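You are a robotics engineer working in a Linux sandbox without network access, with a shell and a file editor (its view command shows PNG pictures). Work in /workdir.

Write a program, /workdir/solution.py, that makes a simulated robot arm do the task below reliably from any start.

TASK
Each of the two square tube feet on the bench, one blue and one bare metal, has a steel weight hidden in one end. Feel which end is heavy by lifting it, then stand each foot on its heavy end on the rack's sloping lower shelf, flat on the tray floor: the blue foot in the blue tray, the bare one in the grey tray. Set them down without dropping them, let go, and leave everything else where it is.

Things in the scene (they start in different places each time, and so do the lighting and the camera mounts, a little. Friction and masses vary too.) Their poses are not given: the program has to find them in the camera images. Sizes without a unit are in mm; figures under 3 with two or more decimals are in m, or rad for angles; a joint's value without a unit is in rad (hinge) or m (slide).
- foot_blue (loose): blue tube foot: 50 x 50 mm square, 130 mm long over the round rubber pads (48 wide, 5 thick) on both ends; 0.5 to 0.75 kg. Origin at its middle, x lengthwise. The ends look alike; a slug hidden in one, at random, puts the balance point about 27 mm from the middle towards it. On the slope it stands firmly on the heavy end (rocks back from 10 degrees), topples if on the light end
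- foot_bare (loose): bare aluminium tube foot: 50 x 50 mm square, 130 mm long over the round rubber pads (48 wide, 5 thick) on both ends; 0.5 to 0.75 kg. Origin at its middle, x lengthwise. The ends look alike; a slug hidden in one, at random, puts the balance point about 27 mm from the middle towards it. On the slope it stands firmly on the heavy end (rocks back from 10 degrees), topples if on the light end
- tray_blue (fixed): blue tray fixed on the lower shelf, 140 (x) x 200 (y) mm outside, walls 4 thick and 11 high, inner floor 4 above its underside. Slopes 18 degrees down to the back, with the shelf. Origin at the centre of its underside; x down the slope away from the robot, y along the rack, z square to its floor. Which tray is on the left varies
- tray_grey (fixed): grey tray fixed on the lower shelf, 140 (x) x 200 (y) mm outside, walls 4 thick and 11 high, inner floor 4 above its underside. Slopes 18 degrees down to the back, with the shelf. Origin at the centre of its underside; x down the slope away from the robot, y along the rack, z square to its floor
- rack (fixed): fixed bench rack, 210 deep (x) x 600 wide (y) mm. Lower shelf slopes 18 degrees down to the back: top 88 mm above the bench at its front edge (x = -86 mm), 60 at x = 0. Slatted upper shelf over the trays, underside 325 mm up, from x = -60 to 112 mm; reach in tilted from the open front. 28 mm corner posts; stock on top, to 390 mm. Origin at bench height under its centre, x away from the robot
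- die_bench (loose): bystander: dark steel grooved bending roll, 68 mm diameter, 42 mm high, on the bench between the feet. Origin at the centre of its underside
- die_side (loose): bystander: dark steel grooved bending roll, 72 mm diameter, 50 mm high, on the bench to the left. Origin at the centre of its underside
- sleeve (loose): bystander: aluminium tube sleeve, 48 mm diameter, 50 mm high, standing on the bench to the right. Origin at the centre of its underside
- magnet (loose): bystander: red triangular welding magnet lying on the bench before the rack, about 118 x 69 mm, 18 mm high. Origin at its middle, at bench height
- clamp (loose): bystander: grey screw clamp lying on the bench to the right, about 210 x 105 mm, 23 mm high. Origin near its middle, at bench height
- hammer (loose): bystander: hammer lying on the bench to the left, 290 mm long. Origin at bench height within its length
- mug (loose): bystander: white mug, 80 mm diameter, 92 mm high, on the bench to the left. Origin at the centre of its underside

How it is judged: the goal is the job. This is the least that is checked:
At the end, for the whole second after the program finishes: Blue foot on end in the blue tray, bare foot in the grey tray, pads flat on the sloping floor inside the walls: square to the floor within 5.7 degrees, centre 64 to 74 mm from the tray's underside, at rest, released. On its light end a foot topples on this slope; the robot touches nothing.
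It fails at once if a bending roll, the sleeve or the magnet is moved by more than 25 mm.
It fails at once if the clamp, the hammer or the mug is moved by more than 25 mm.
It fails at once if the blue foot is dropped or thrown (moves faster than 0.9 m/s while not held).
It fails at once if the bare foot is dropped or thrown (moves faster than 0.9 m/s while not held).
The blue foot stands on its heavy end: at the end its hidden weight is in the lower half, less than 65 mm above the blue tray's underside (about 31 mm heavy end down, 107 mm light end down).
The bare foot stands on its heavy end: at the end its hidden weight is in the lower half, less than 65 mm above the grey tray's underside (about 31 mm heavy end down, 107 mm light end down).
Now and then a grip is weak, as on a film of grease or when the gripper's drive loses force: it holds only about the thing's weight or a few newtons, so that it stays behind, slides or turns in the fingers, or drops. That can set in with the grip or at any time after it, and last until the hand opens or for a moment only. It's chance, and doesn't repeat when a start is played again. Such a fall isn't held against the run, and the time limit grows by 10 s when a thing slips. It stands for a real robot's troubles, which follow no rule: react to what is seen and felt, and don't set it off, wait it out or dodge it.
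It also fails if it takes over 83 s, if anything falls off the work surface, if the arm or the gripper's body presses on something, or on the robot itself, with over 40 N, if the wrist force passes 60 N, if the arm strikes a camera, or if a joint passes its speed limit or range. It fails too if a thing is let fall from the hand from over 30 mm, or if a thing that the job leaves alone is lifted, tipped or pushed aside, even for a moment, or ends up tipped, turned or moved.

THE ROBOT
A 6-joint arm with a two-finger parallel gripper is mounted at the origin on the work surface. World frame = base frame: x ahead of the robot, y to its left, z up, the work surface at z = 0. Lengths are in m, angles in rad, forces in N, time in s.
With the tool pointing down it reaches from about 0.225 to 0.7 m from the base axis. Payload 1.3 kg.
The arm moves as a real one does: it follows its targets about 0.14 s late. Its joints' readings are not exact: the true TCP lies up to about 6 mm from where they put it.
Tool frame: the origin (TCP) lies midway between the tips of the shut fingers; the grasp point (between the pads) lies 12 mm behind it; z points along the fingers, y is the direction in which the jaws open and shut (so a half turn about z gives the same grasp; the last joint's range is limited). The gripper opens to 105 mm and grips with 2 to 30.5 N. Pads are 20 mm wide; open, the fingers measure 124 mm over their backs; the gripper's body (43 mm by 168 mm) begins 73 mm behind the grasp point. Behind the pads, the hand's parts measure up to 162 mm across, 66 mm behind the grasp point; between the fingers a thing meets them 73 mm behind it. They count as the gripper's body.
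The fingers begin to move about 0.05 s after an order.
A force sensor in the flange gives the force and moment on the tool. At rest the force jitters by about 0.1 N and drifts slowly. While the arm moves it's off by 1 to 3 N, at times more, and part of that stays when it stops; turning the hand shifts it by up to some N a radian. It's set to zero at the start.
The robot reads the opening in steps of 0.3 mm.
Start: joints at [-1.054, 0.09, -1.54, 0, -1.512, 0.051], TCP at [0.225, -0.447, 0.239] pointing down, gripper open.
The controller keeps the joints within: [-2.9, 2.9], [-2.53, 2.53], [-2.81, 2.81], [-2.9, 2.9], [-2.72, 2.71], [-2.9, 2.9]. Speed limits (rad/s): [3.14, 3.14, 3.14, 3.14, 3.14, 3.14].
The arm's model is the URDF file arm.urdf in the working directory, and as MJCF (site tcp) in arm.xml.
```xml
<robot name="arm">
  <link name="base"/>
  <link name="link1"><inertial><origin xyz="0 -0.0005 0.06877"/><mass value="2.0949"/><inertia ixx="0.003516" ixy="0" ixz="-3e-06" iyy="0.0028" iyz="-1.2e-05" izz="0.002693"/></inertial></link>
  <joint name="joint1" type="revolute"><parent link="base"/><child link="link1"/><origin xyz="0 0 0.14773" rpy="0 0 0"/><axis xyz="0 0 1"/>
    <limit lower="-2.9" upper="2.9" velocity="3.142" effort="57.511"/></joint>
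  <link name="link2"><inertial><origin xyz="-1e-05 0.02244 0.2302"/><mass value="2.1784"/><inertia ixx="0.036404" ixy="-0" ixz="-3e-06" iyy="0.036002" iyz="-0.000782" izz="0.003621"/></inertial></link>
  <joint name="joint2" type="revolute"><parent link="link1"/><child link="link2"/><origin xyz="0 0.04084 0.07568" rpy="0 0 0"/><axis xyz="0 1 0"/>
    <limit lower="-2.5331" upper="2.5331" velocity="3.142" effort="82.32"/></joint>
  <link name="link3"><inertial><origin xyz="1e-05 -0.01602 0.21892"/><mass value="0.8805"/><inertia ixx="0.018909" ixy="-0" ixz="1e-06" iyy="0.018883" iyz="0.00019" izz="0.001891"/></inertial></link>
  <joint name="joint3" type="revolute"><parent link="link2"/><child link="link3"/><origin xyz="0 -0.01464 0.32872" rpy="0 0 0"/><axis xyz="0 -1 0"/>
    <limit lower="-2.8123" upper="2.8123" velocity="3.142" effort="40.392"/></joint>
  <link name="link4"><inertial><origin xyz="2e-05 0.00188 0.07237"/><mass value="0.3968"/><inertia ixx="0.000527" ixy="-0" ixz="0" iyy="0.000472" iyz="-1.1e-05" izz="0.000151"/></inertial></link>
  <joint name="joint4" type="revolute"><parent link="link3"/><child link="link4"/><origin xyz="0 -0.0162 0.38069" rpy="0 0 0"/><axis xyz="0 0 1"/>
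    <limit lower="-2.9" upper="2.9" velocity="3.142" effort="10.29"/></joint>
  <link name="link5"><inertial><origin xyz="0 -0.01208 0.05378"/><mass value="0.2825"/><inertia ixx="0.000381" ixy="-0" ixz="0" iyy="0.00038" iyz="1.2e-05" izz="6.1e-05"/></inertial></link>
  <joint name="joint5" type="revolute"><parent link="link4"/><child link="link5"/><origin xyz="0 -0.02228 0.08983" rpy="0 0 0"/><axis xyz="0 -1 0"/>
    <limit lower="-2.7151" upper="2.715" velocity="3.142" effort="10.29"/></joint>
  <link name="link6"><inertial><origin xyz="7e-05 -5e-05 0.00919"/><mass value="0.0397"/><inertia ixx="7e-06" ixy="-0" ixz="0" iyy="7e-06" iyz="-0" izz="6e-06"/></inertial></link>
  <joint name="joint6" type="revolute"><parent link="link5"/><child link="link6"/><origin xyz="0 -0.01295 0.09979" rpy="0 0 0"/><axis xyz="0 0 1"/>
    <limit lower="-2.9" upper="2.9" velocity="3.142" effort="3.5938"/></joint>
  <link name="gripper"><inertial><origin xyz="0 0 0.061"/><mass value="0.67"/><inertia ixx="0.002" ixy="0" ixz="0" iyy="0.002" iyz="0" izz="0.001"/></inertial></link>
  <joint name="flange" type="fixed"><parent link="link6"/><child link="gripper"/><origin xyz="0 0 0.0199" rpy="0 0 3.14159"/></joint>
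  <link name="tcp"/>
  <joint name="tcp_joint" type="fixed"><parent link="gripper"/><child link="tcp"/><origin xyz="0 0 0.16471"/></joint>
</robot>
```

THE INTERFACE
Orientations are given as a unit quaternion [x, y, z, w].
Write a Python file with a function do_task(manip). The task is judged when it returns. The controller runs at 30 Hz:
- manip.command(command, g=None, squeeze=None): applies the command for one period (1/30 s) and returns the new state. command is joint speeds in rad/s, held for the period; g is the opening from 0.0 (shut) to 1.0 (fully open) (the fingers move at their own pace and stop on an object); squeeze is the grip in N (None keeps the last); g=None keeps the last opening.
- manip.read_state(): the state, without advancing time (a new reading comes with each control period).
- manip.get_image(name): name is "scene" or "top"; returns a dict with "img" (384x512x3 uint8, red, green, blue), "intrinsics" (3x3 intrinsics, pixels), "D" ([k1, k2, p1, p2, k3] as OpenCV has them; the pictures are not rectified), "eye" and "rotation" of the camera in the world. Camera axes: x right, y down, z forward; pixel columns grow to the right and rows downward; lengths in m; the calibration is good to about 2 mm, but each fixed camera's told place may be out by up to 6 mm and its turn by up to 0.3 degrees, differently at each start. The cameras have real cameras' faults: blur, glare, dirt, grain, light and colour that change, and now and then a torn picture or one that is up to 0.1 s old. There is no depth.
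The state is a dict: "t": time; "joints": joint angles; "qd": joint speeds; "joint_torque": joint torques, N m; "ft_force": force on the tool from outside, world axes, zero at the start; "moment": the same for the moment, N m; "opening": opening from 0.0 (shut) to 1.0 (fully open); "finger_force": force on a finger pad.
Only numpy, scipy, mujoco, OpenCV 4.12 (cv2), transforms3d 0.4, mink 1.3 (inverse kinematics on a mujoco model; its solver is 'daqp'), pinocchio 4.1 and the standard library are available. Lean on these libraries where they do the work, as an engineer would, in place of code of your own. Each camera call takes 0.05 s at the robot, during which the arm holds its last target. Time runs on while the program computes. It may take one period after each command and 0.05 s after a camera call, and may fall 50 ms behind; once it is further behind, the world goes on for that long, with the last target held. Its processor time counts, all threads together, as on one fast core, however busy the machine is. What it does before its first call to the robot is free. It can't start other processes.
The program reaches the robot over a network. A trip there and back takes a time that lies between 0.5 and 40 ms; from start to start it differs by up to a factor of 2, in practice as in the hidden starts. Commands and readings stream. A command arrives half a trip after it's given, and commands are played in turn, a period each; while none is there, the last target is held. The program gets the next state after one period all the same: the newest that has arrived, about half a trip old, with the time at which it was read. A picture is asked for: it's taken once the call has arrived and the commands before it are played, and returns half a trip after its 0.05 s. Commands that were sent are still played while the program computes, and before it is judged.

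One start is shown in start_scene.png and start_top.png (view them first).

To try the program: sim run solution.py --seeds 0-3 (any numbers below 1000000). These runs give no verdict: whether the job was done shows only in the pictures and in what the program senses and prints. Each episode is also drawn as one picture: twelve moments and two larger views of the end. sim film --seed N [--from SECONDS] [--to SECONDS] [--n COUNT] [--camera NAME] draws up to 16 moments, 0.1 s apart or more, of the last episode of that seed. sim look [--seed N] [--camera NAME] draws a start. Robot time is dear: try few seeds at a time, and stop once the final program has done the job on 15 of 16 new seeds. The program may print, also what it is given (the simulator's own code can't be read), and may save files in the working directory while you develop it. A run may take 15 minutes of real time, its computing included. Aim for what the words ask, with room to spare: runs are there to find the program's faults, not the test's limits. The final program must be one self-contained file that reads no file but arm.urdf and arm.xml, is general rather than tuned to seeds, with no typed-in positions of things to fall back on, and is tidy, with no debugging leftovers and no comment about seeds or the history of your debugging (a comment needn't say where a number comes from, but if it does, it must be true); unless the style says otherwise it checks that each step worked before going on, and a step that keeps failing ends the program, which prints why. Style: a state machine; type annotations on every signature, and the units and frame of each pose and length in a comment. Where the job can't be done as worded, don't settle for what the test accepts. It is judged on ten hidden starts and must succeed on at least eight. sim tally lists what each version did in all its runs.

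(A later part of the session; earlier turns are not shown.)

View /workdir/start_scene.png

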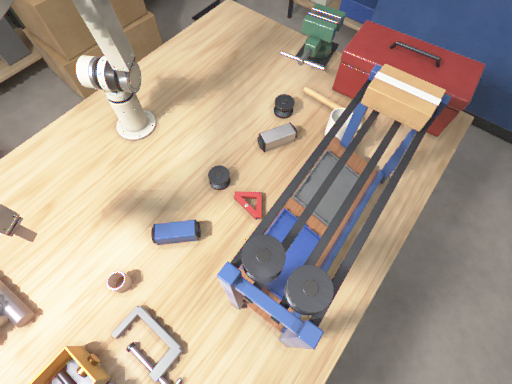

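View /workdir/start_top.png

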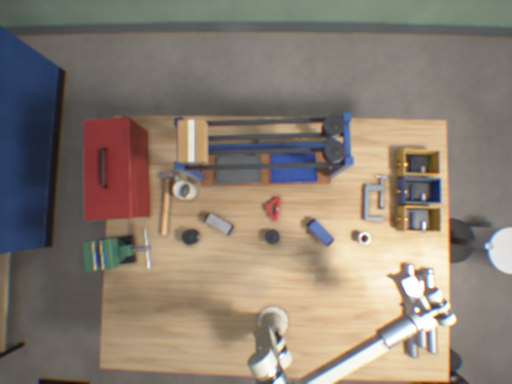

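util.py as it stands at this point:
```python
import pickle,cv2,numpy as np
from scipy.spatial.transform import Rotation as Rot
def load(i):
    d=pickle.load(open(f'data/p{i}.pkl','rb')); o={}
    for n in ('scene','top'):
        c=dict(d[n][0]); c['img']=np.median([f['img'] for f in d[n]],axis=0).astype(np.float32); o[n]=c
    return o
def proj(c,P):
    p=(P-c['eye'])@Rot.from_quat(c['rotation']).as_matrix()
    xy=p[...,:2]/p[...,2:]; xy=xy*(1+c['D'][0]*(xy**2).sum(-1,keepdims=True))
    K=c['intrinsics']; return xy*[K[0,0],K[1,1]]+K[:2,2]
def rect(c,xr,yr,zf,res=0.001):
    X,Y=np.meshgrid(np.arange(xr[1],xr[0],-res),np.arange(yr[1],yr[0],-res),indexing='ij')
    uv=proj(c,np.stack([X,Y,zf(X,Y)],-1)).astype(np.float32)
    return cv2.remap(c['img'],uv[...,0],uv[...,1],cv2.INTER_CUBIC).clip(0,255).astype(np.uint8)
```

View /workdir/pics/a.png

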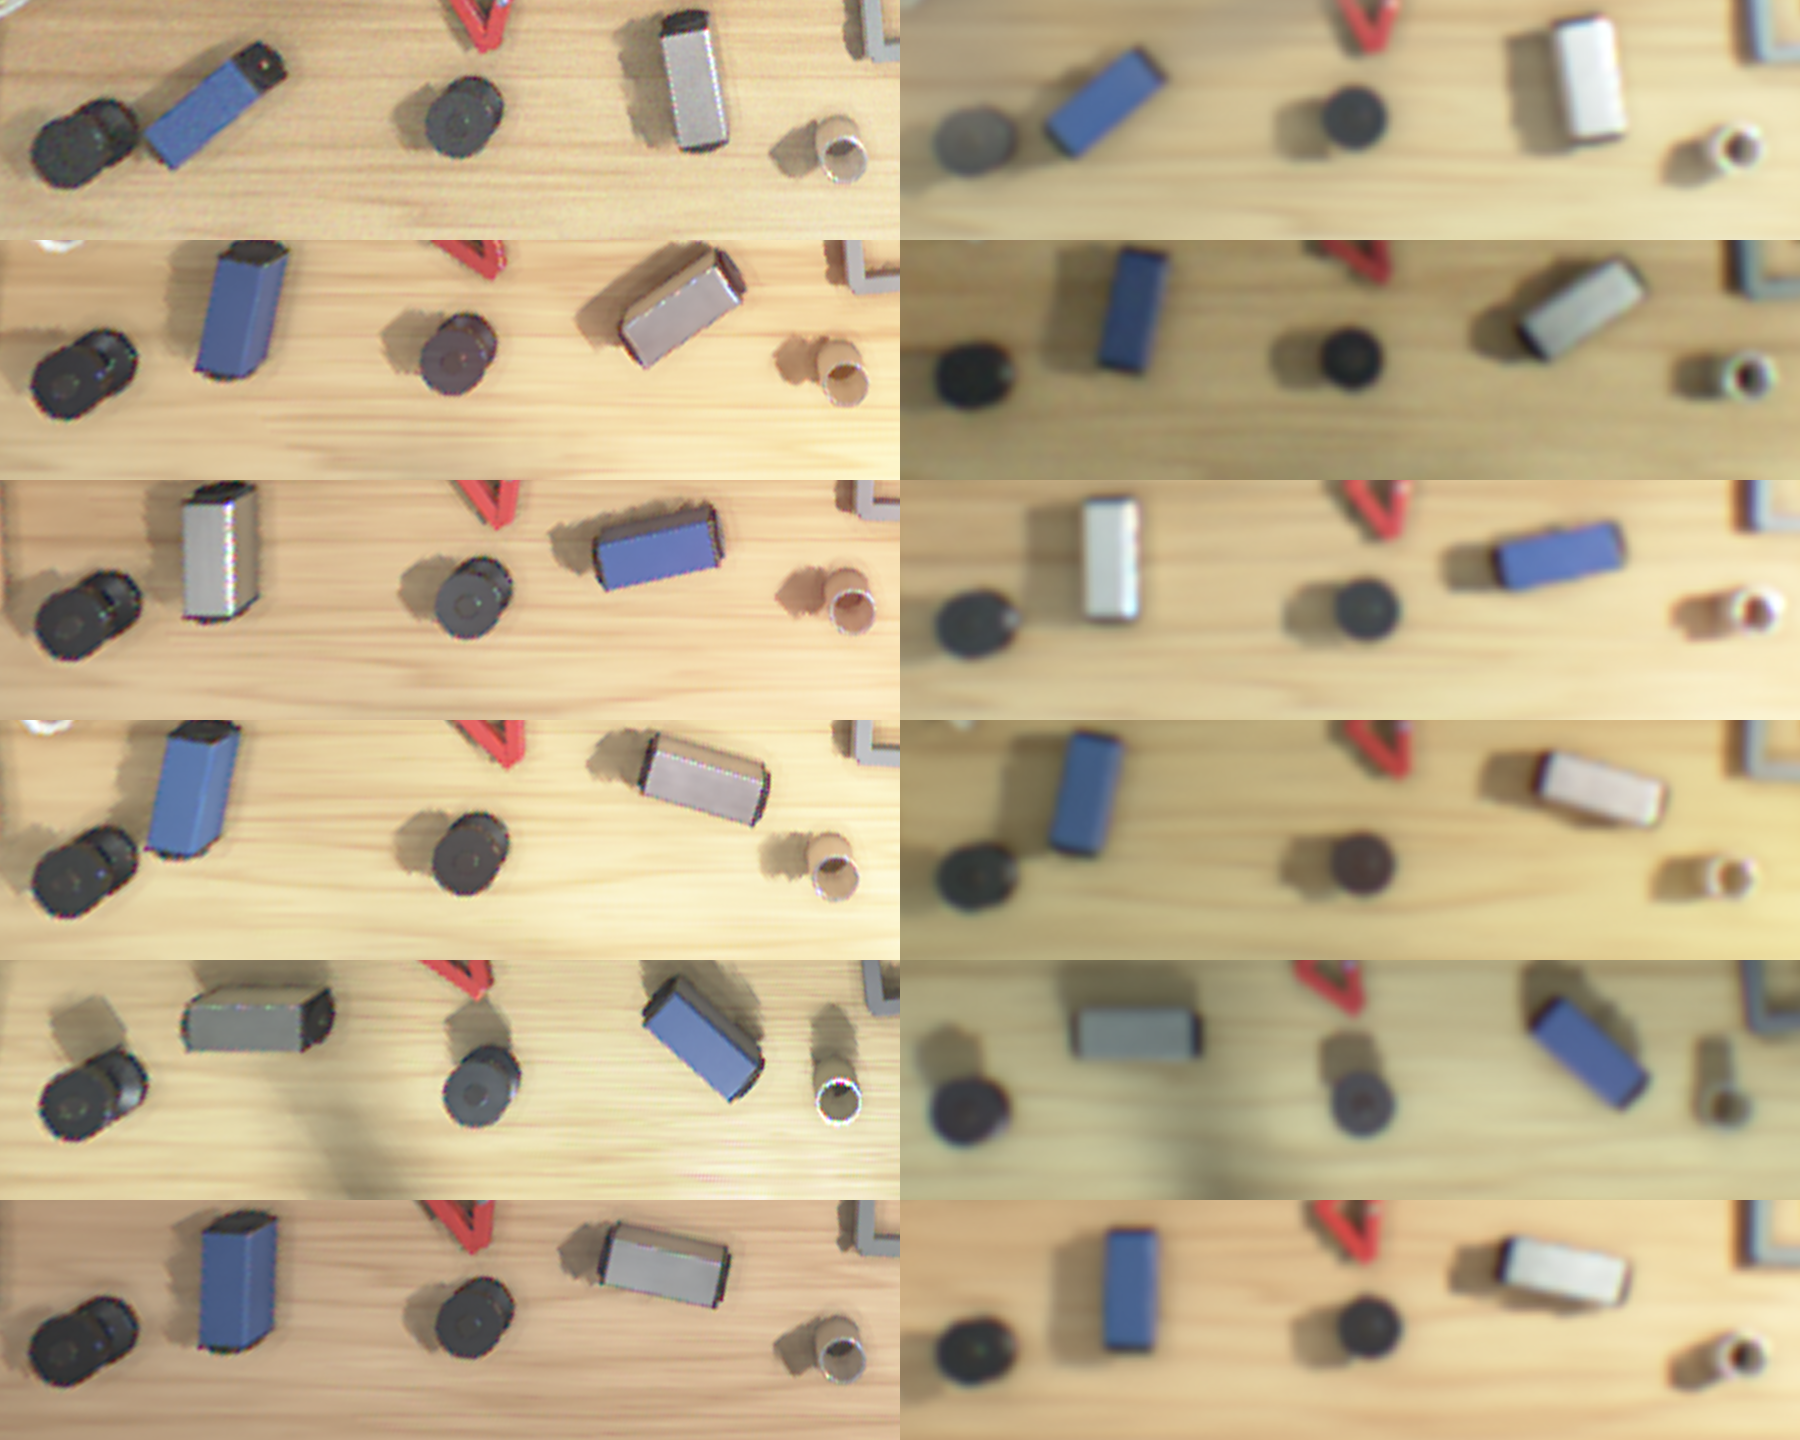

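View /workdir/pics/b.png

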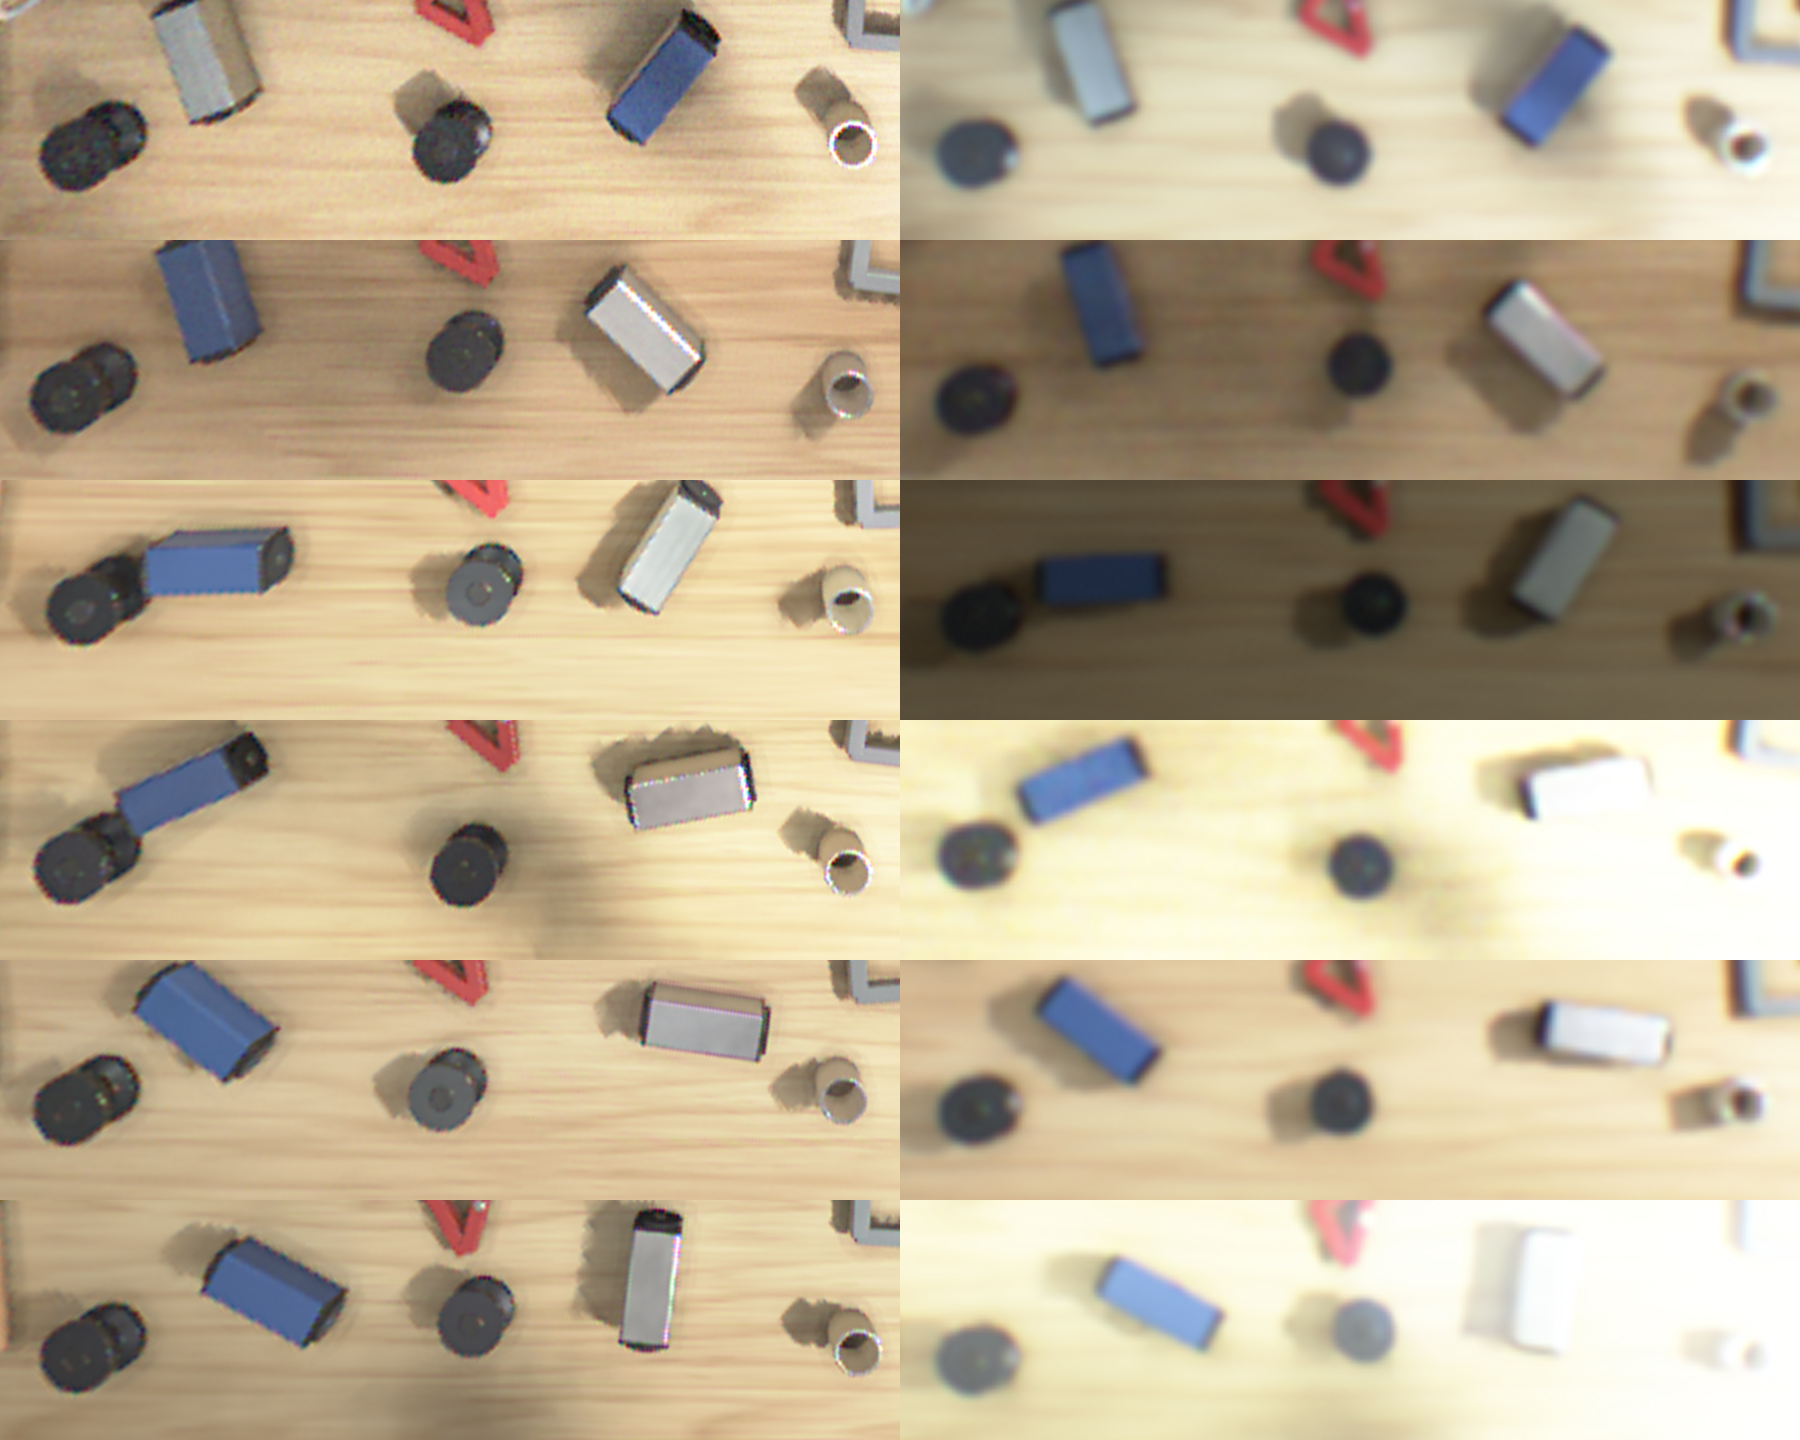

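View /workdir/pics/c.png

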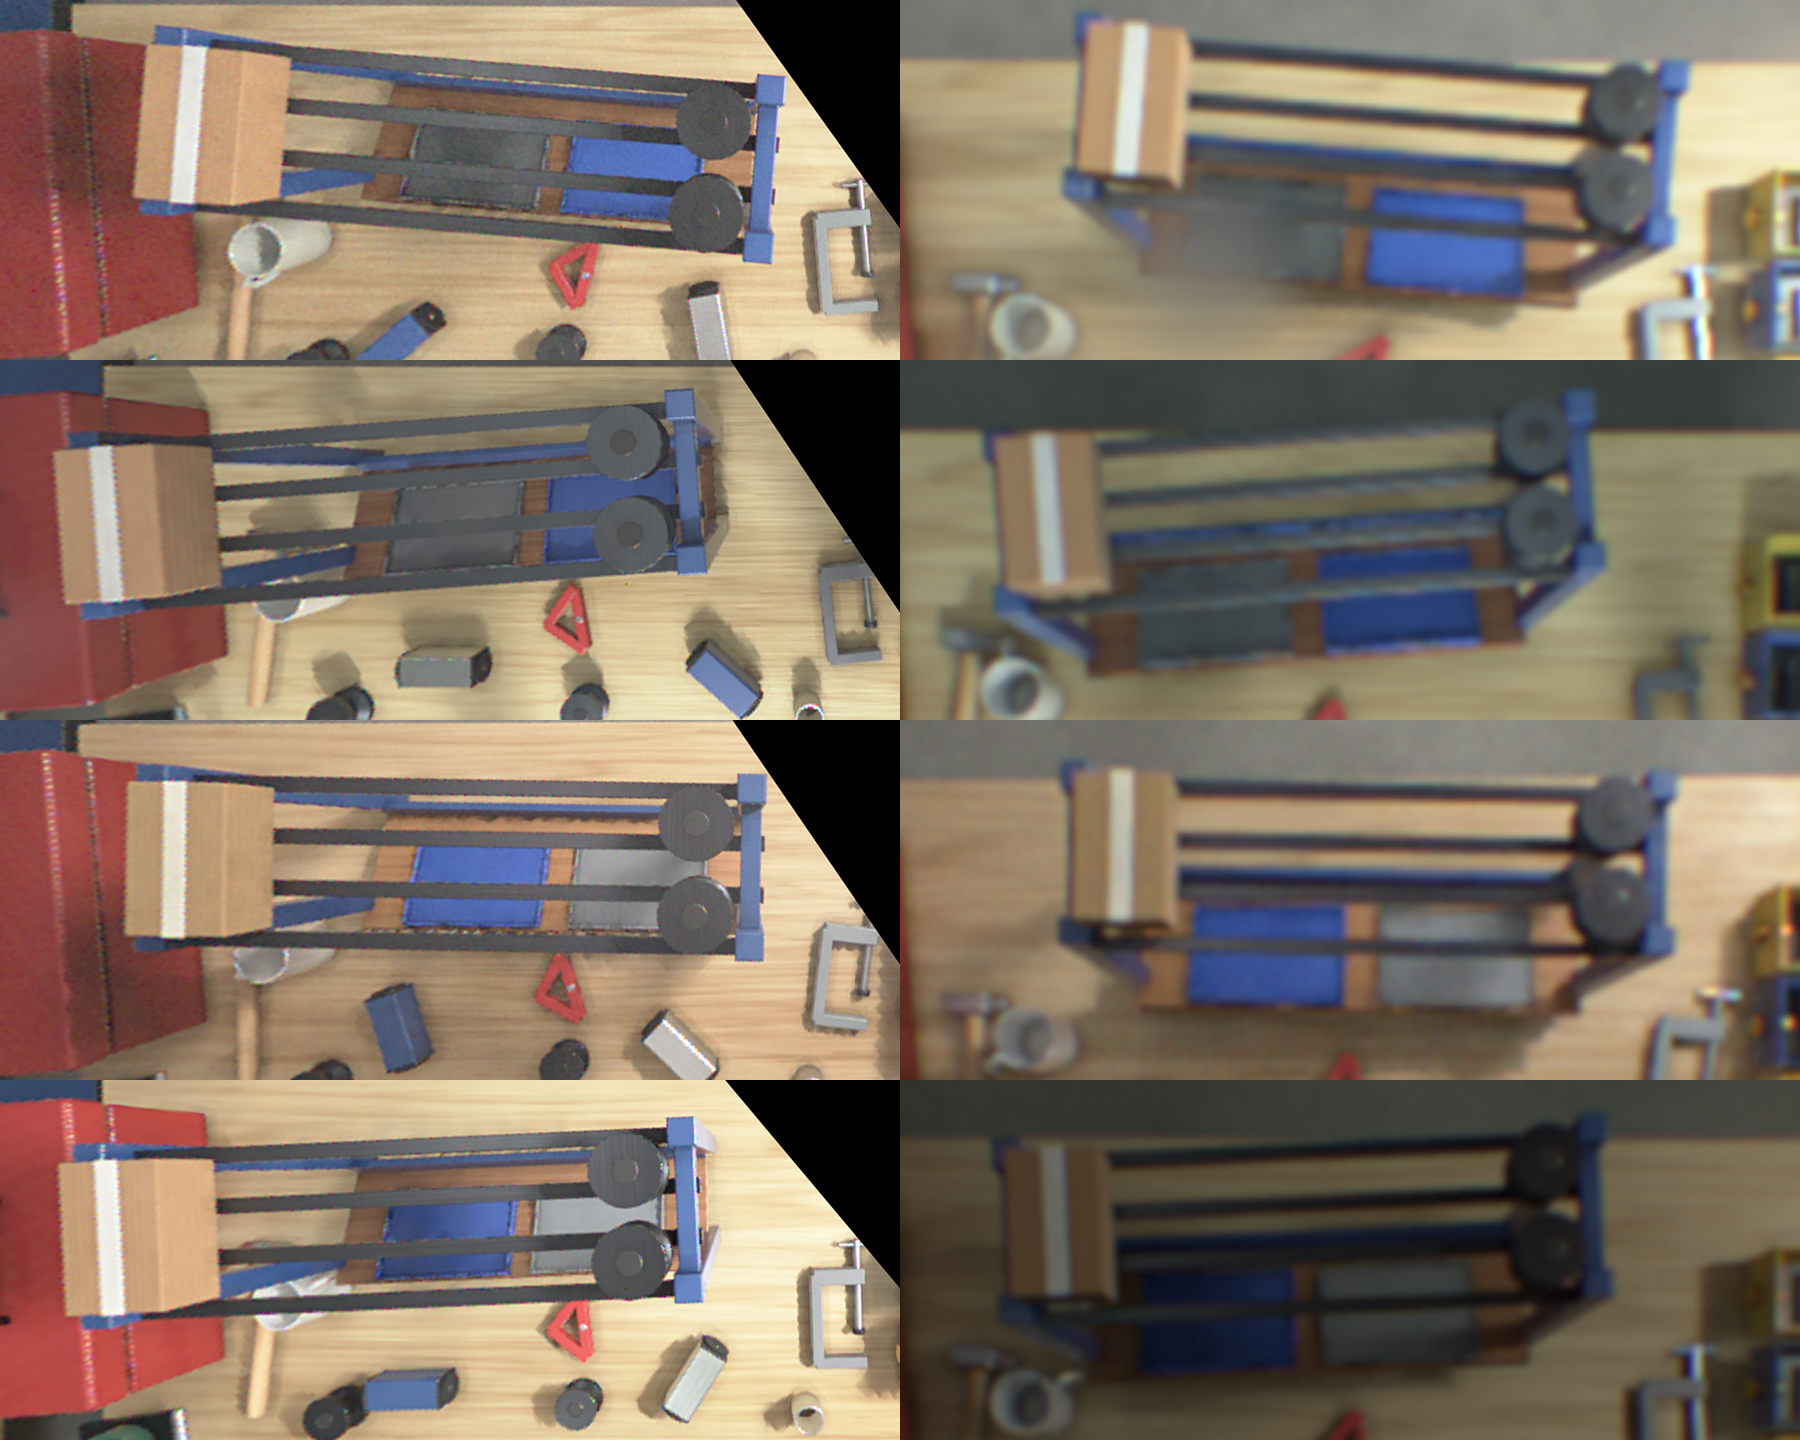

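```bash
cd /workdir; cat > m3.py <<'E'
from util import *
from scipy.optimize import minimize
from scipy.ndimage import map_coordinates
def feat(c):
    im=c['img']+8
    return np.log(im[...,2]/im[...,0]), np.log(im.mean(-1))
def tow(p,P):
    c,s=np.cos(p[2]),np.sin(p[2]); return P@np.array([[c,s,0],[-s,c,0],[0,0,1]])+[p[0],p[1],0]
ys=np.linspace(-0.17,0.14,30); sl=[-0.052,0,0.052,0.104]
inn=np.array([[x+d,y,0.332] for x in sl for d in(-.004,0,.004) for y in ys]); out=np.array([[x+d,y,0.332] for x in sl for d in(-0.016,0.016) for y in ys])
bl=np.array([[x,-0.3+d,0.345] for x in np.linspace(-0.05,0.1,20) for d in(-.005,0,.005)]); blo=np.array([[x,-0.3+d,0.345] for x in np.linspace(-0.05,0.1,20) for d in (-0.018,0.018)])
def S(f,c,P):
    uv=proj(c,P); return map_coordinates(f,[uv[:,1],uv[:,0]],order=1,mode='nearest').mean()
res={}
for i in range(12):
    o=load(i); F={n:feat(o[n]) for n in o}
    def cost(p,names):
        return sum(S(F[n][1],o[n],tow(p,inn))-S(F[n][1],o[n],tow(p,out))-S(F[n][0],o[n],tow(p,bl))+S(F[n][0],o[n],tow(p,blo)) for n in names)
    g=[(x,y,a) for x in np.arange(0.64,0.74,0.01) for y in np.arange(-0.06,0.09,0.012) for a in np.arange(-0.1,0.11,0.025)]
    p=np.array(min(g,key=lambda p:cost(p,o)))
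    for n in o:
        r=minimize(cost,p,args=([n],),method='Nelder-Mead',options=dict(initial_simplex=np.vstack([p,p+np.diag([.004,.004,.01])]),xatol=1e-4)); res[i,n]=r.x
    print(i,res[i,'scene'].round(4),(res[i,'top']-res[i,'scene']).round(4))
pickle.dump(res,open('rk.pkl','wb'))
def rr(c,p,zf,res=0.0008):
    X,Y=np.meshgrid(np.arange(0.14,-0.14,-res),np.arange(0.36,-0.36,-res),indexing='ij')
    uv=proj(c,tow(p,np.stack([X,Y,zf(X)],-1))).astype(np.float32)
    return cv2.remap(c['img'],uv[...,0],uv[...,1],cv2.INTER_CUBIC)
rows=[]
for zf in (lambda X:X*0+0.332,lambda X:X*0+0.35,lambda X:0.06-X*np.tan(np.radians(18))+0.0116):
    rows.append(np.hstack([np.mean([rr(load(i)[n],res[i,n],zf) for i in range(12)],0) for n in ('scene','top')]))
cv2.imwrite('pics/a.png',np.vstack(rows).clip(0,255).astype(np.uint8)[...,::-1])
rows=[np.hstack([rr(load(i)[n],res[i,n],zf,0.001)[20:] for n in ('scene','top')]) for i in (0,1,4,6,8,11)]
cv2.imwrite('pics/b.png',np.vstack(rows).clip(0,255).astype(np.uint8)[...,::-1])
E
python m3.py
```

View /workdir/pics/a.png

View /workdir/pics/b.png

```text
0 [ 0.7077 -0.0135 -0.0426] [ 0.0088  0.0053 -0.0402]
1 [ 0.7031 -0.0057 -0.0459] [ 0.0095  0.0001 -0.0272]
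2 [ 0.7005 -0.012   0.0333] [ 0.0011 -0.0039 -0.0111]
3 [ 0.7128  0.014  -0.0459] [-0.0025  0.0019 -0.0229]
4 [0.7114 0.0552 0.1134] [-0.0017  0.0132 -0.0346]
5 [ 0.7103  0.0533 -0.0377] [-0.0024 -0.0003 -0.0001]
6 [ 0.7109  0.0465 -0.0254] [-0.0009 -0.0005 -0.0068]
7 [ 0.7112 -0.0021 -0.0141] [-0.0039  0.0002 -0.006 ]
8 [0.7093 0.0626 0.0204] [-0.0039 -0.003   0.0247]
9 [ 0.7078 -0.0066  0.0317] [0.0116 0.0024 0.0163]
10 [ 0.7141 -0.0139 -0.0535] [ 0.0014 -0.0008 -0.0095]
11 [ 0.6989  0.0107 -0.0668] [-0.0012  0.0046 -0.0081]
```

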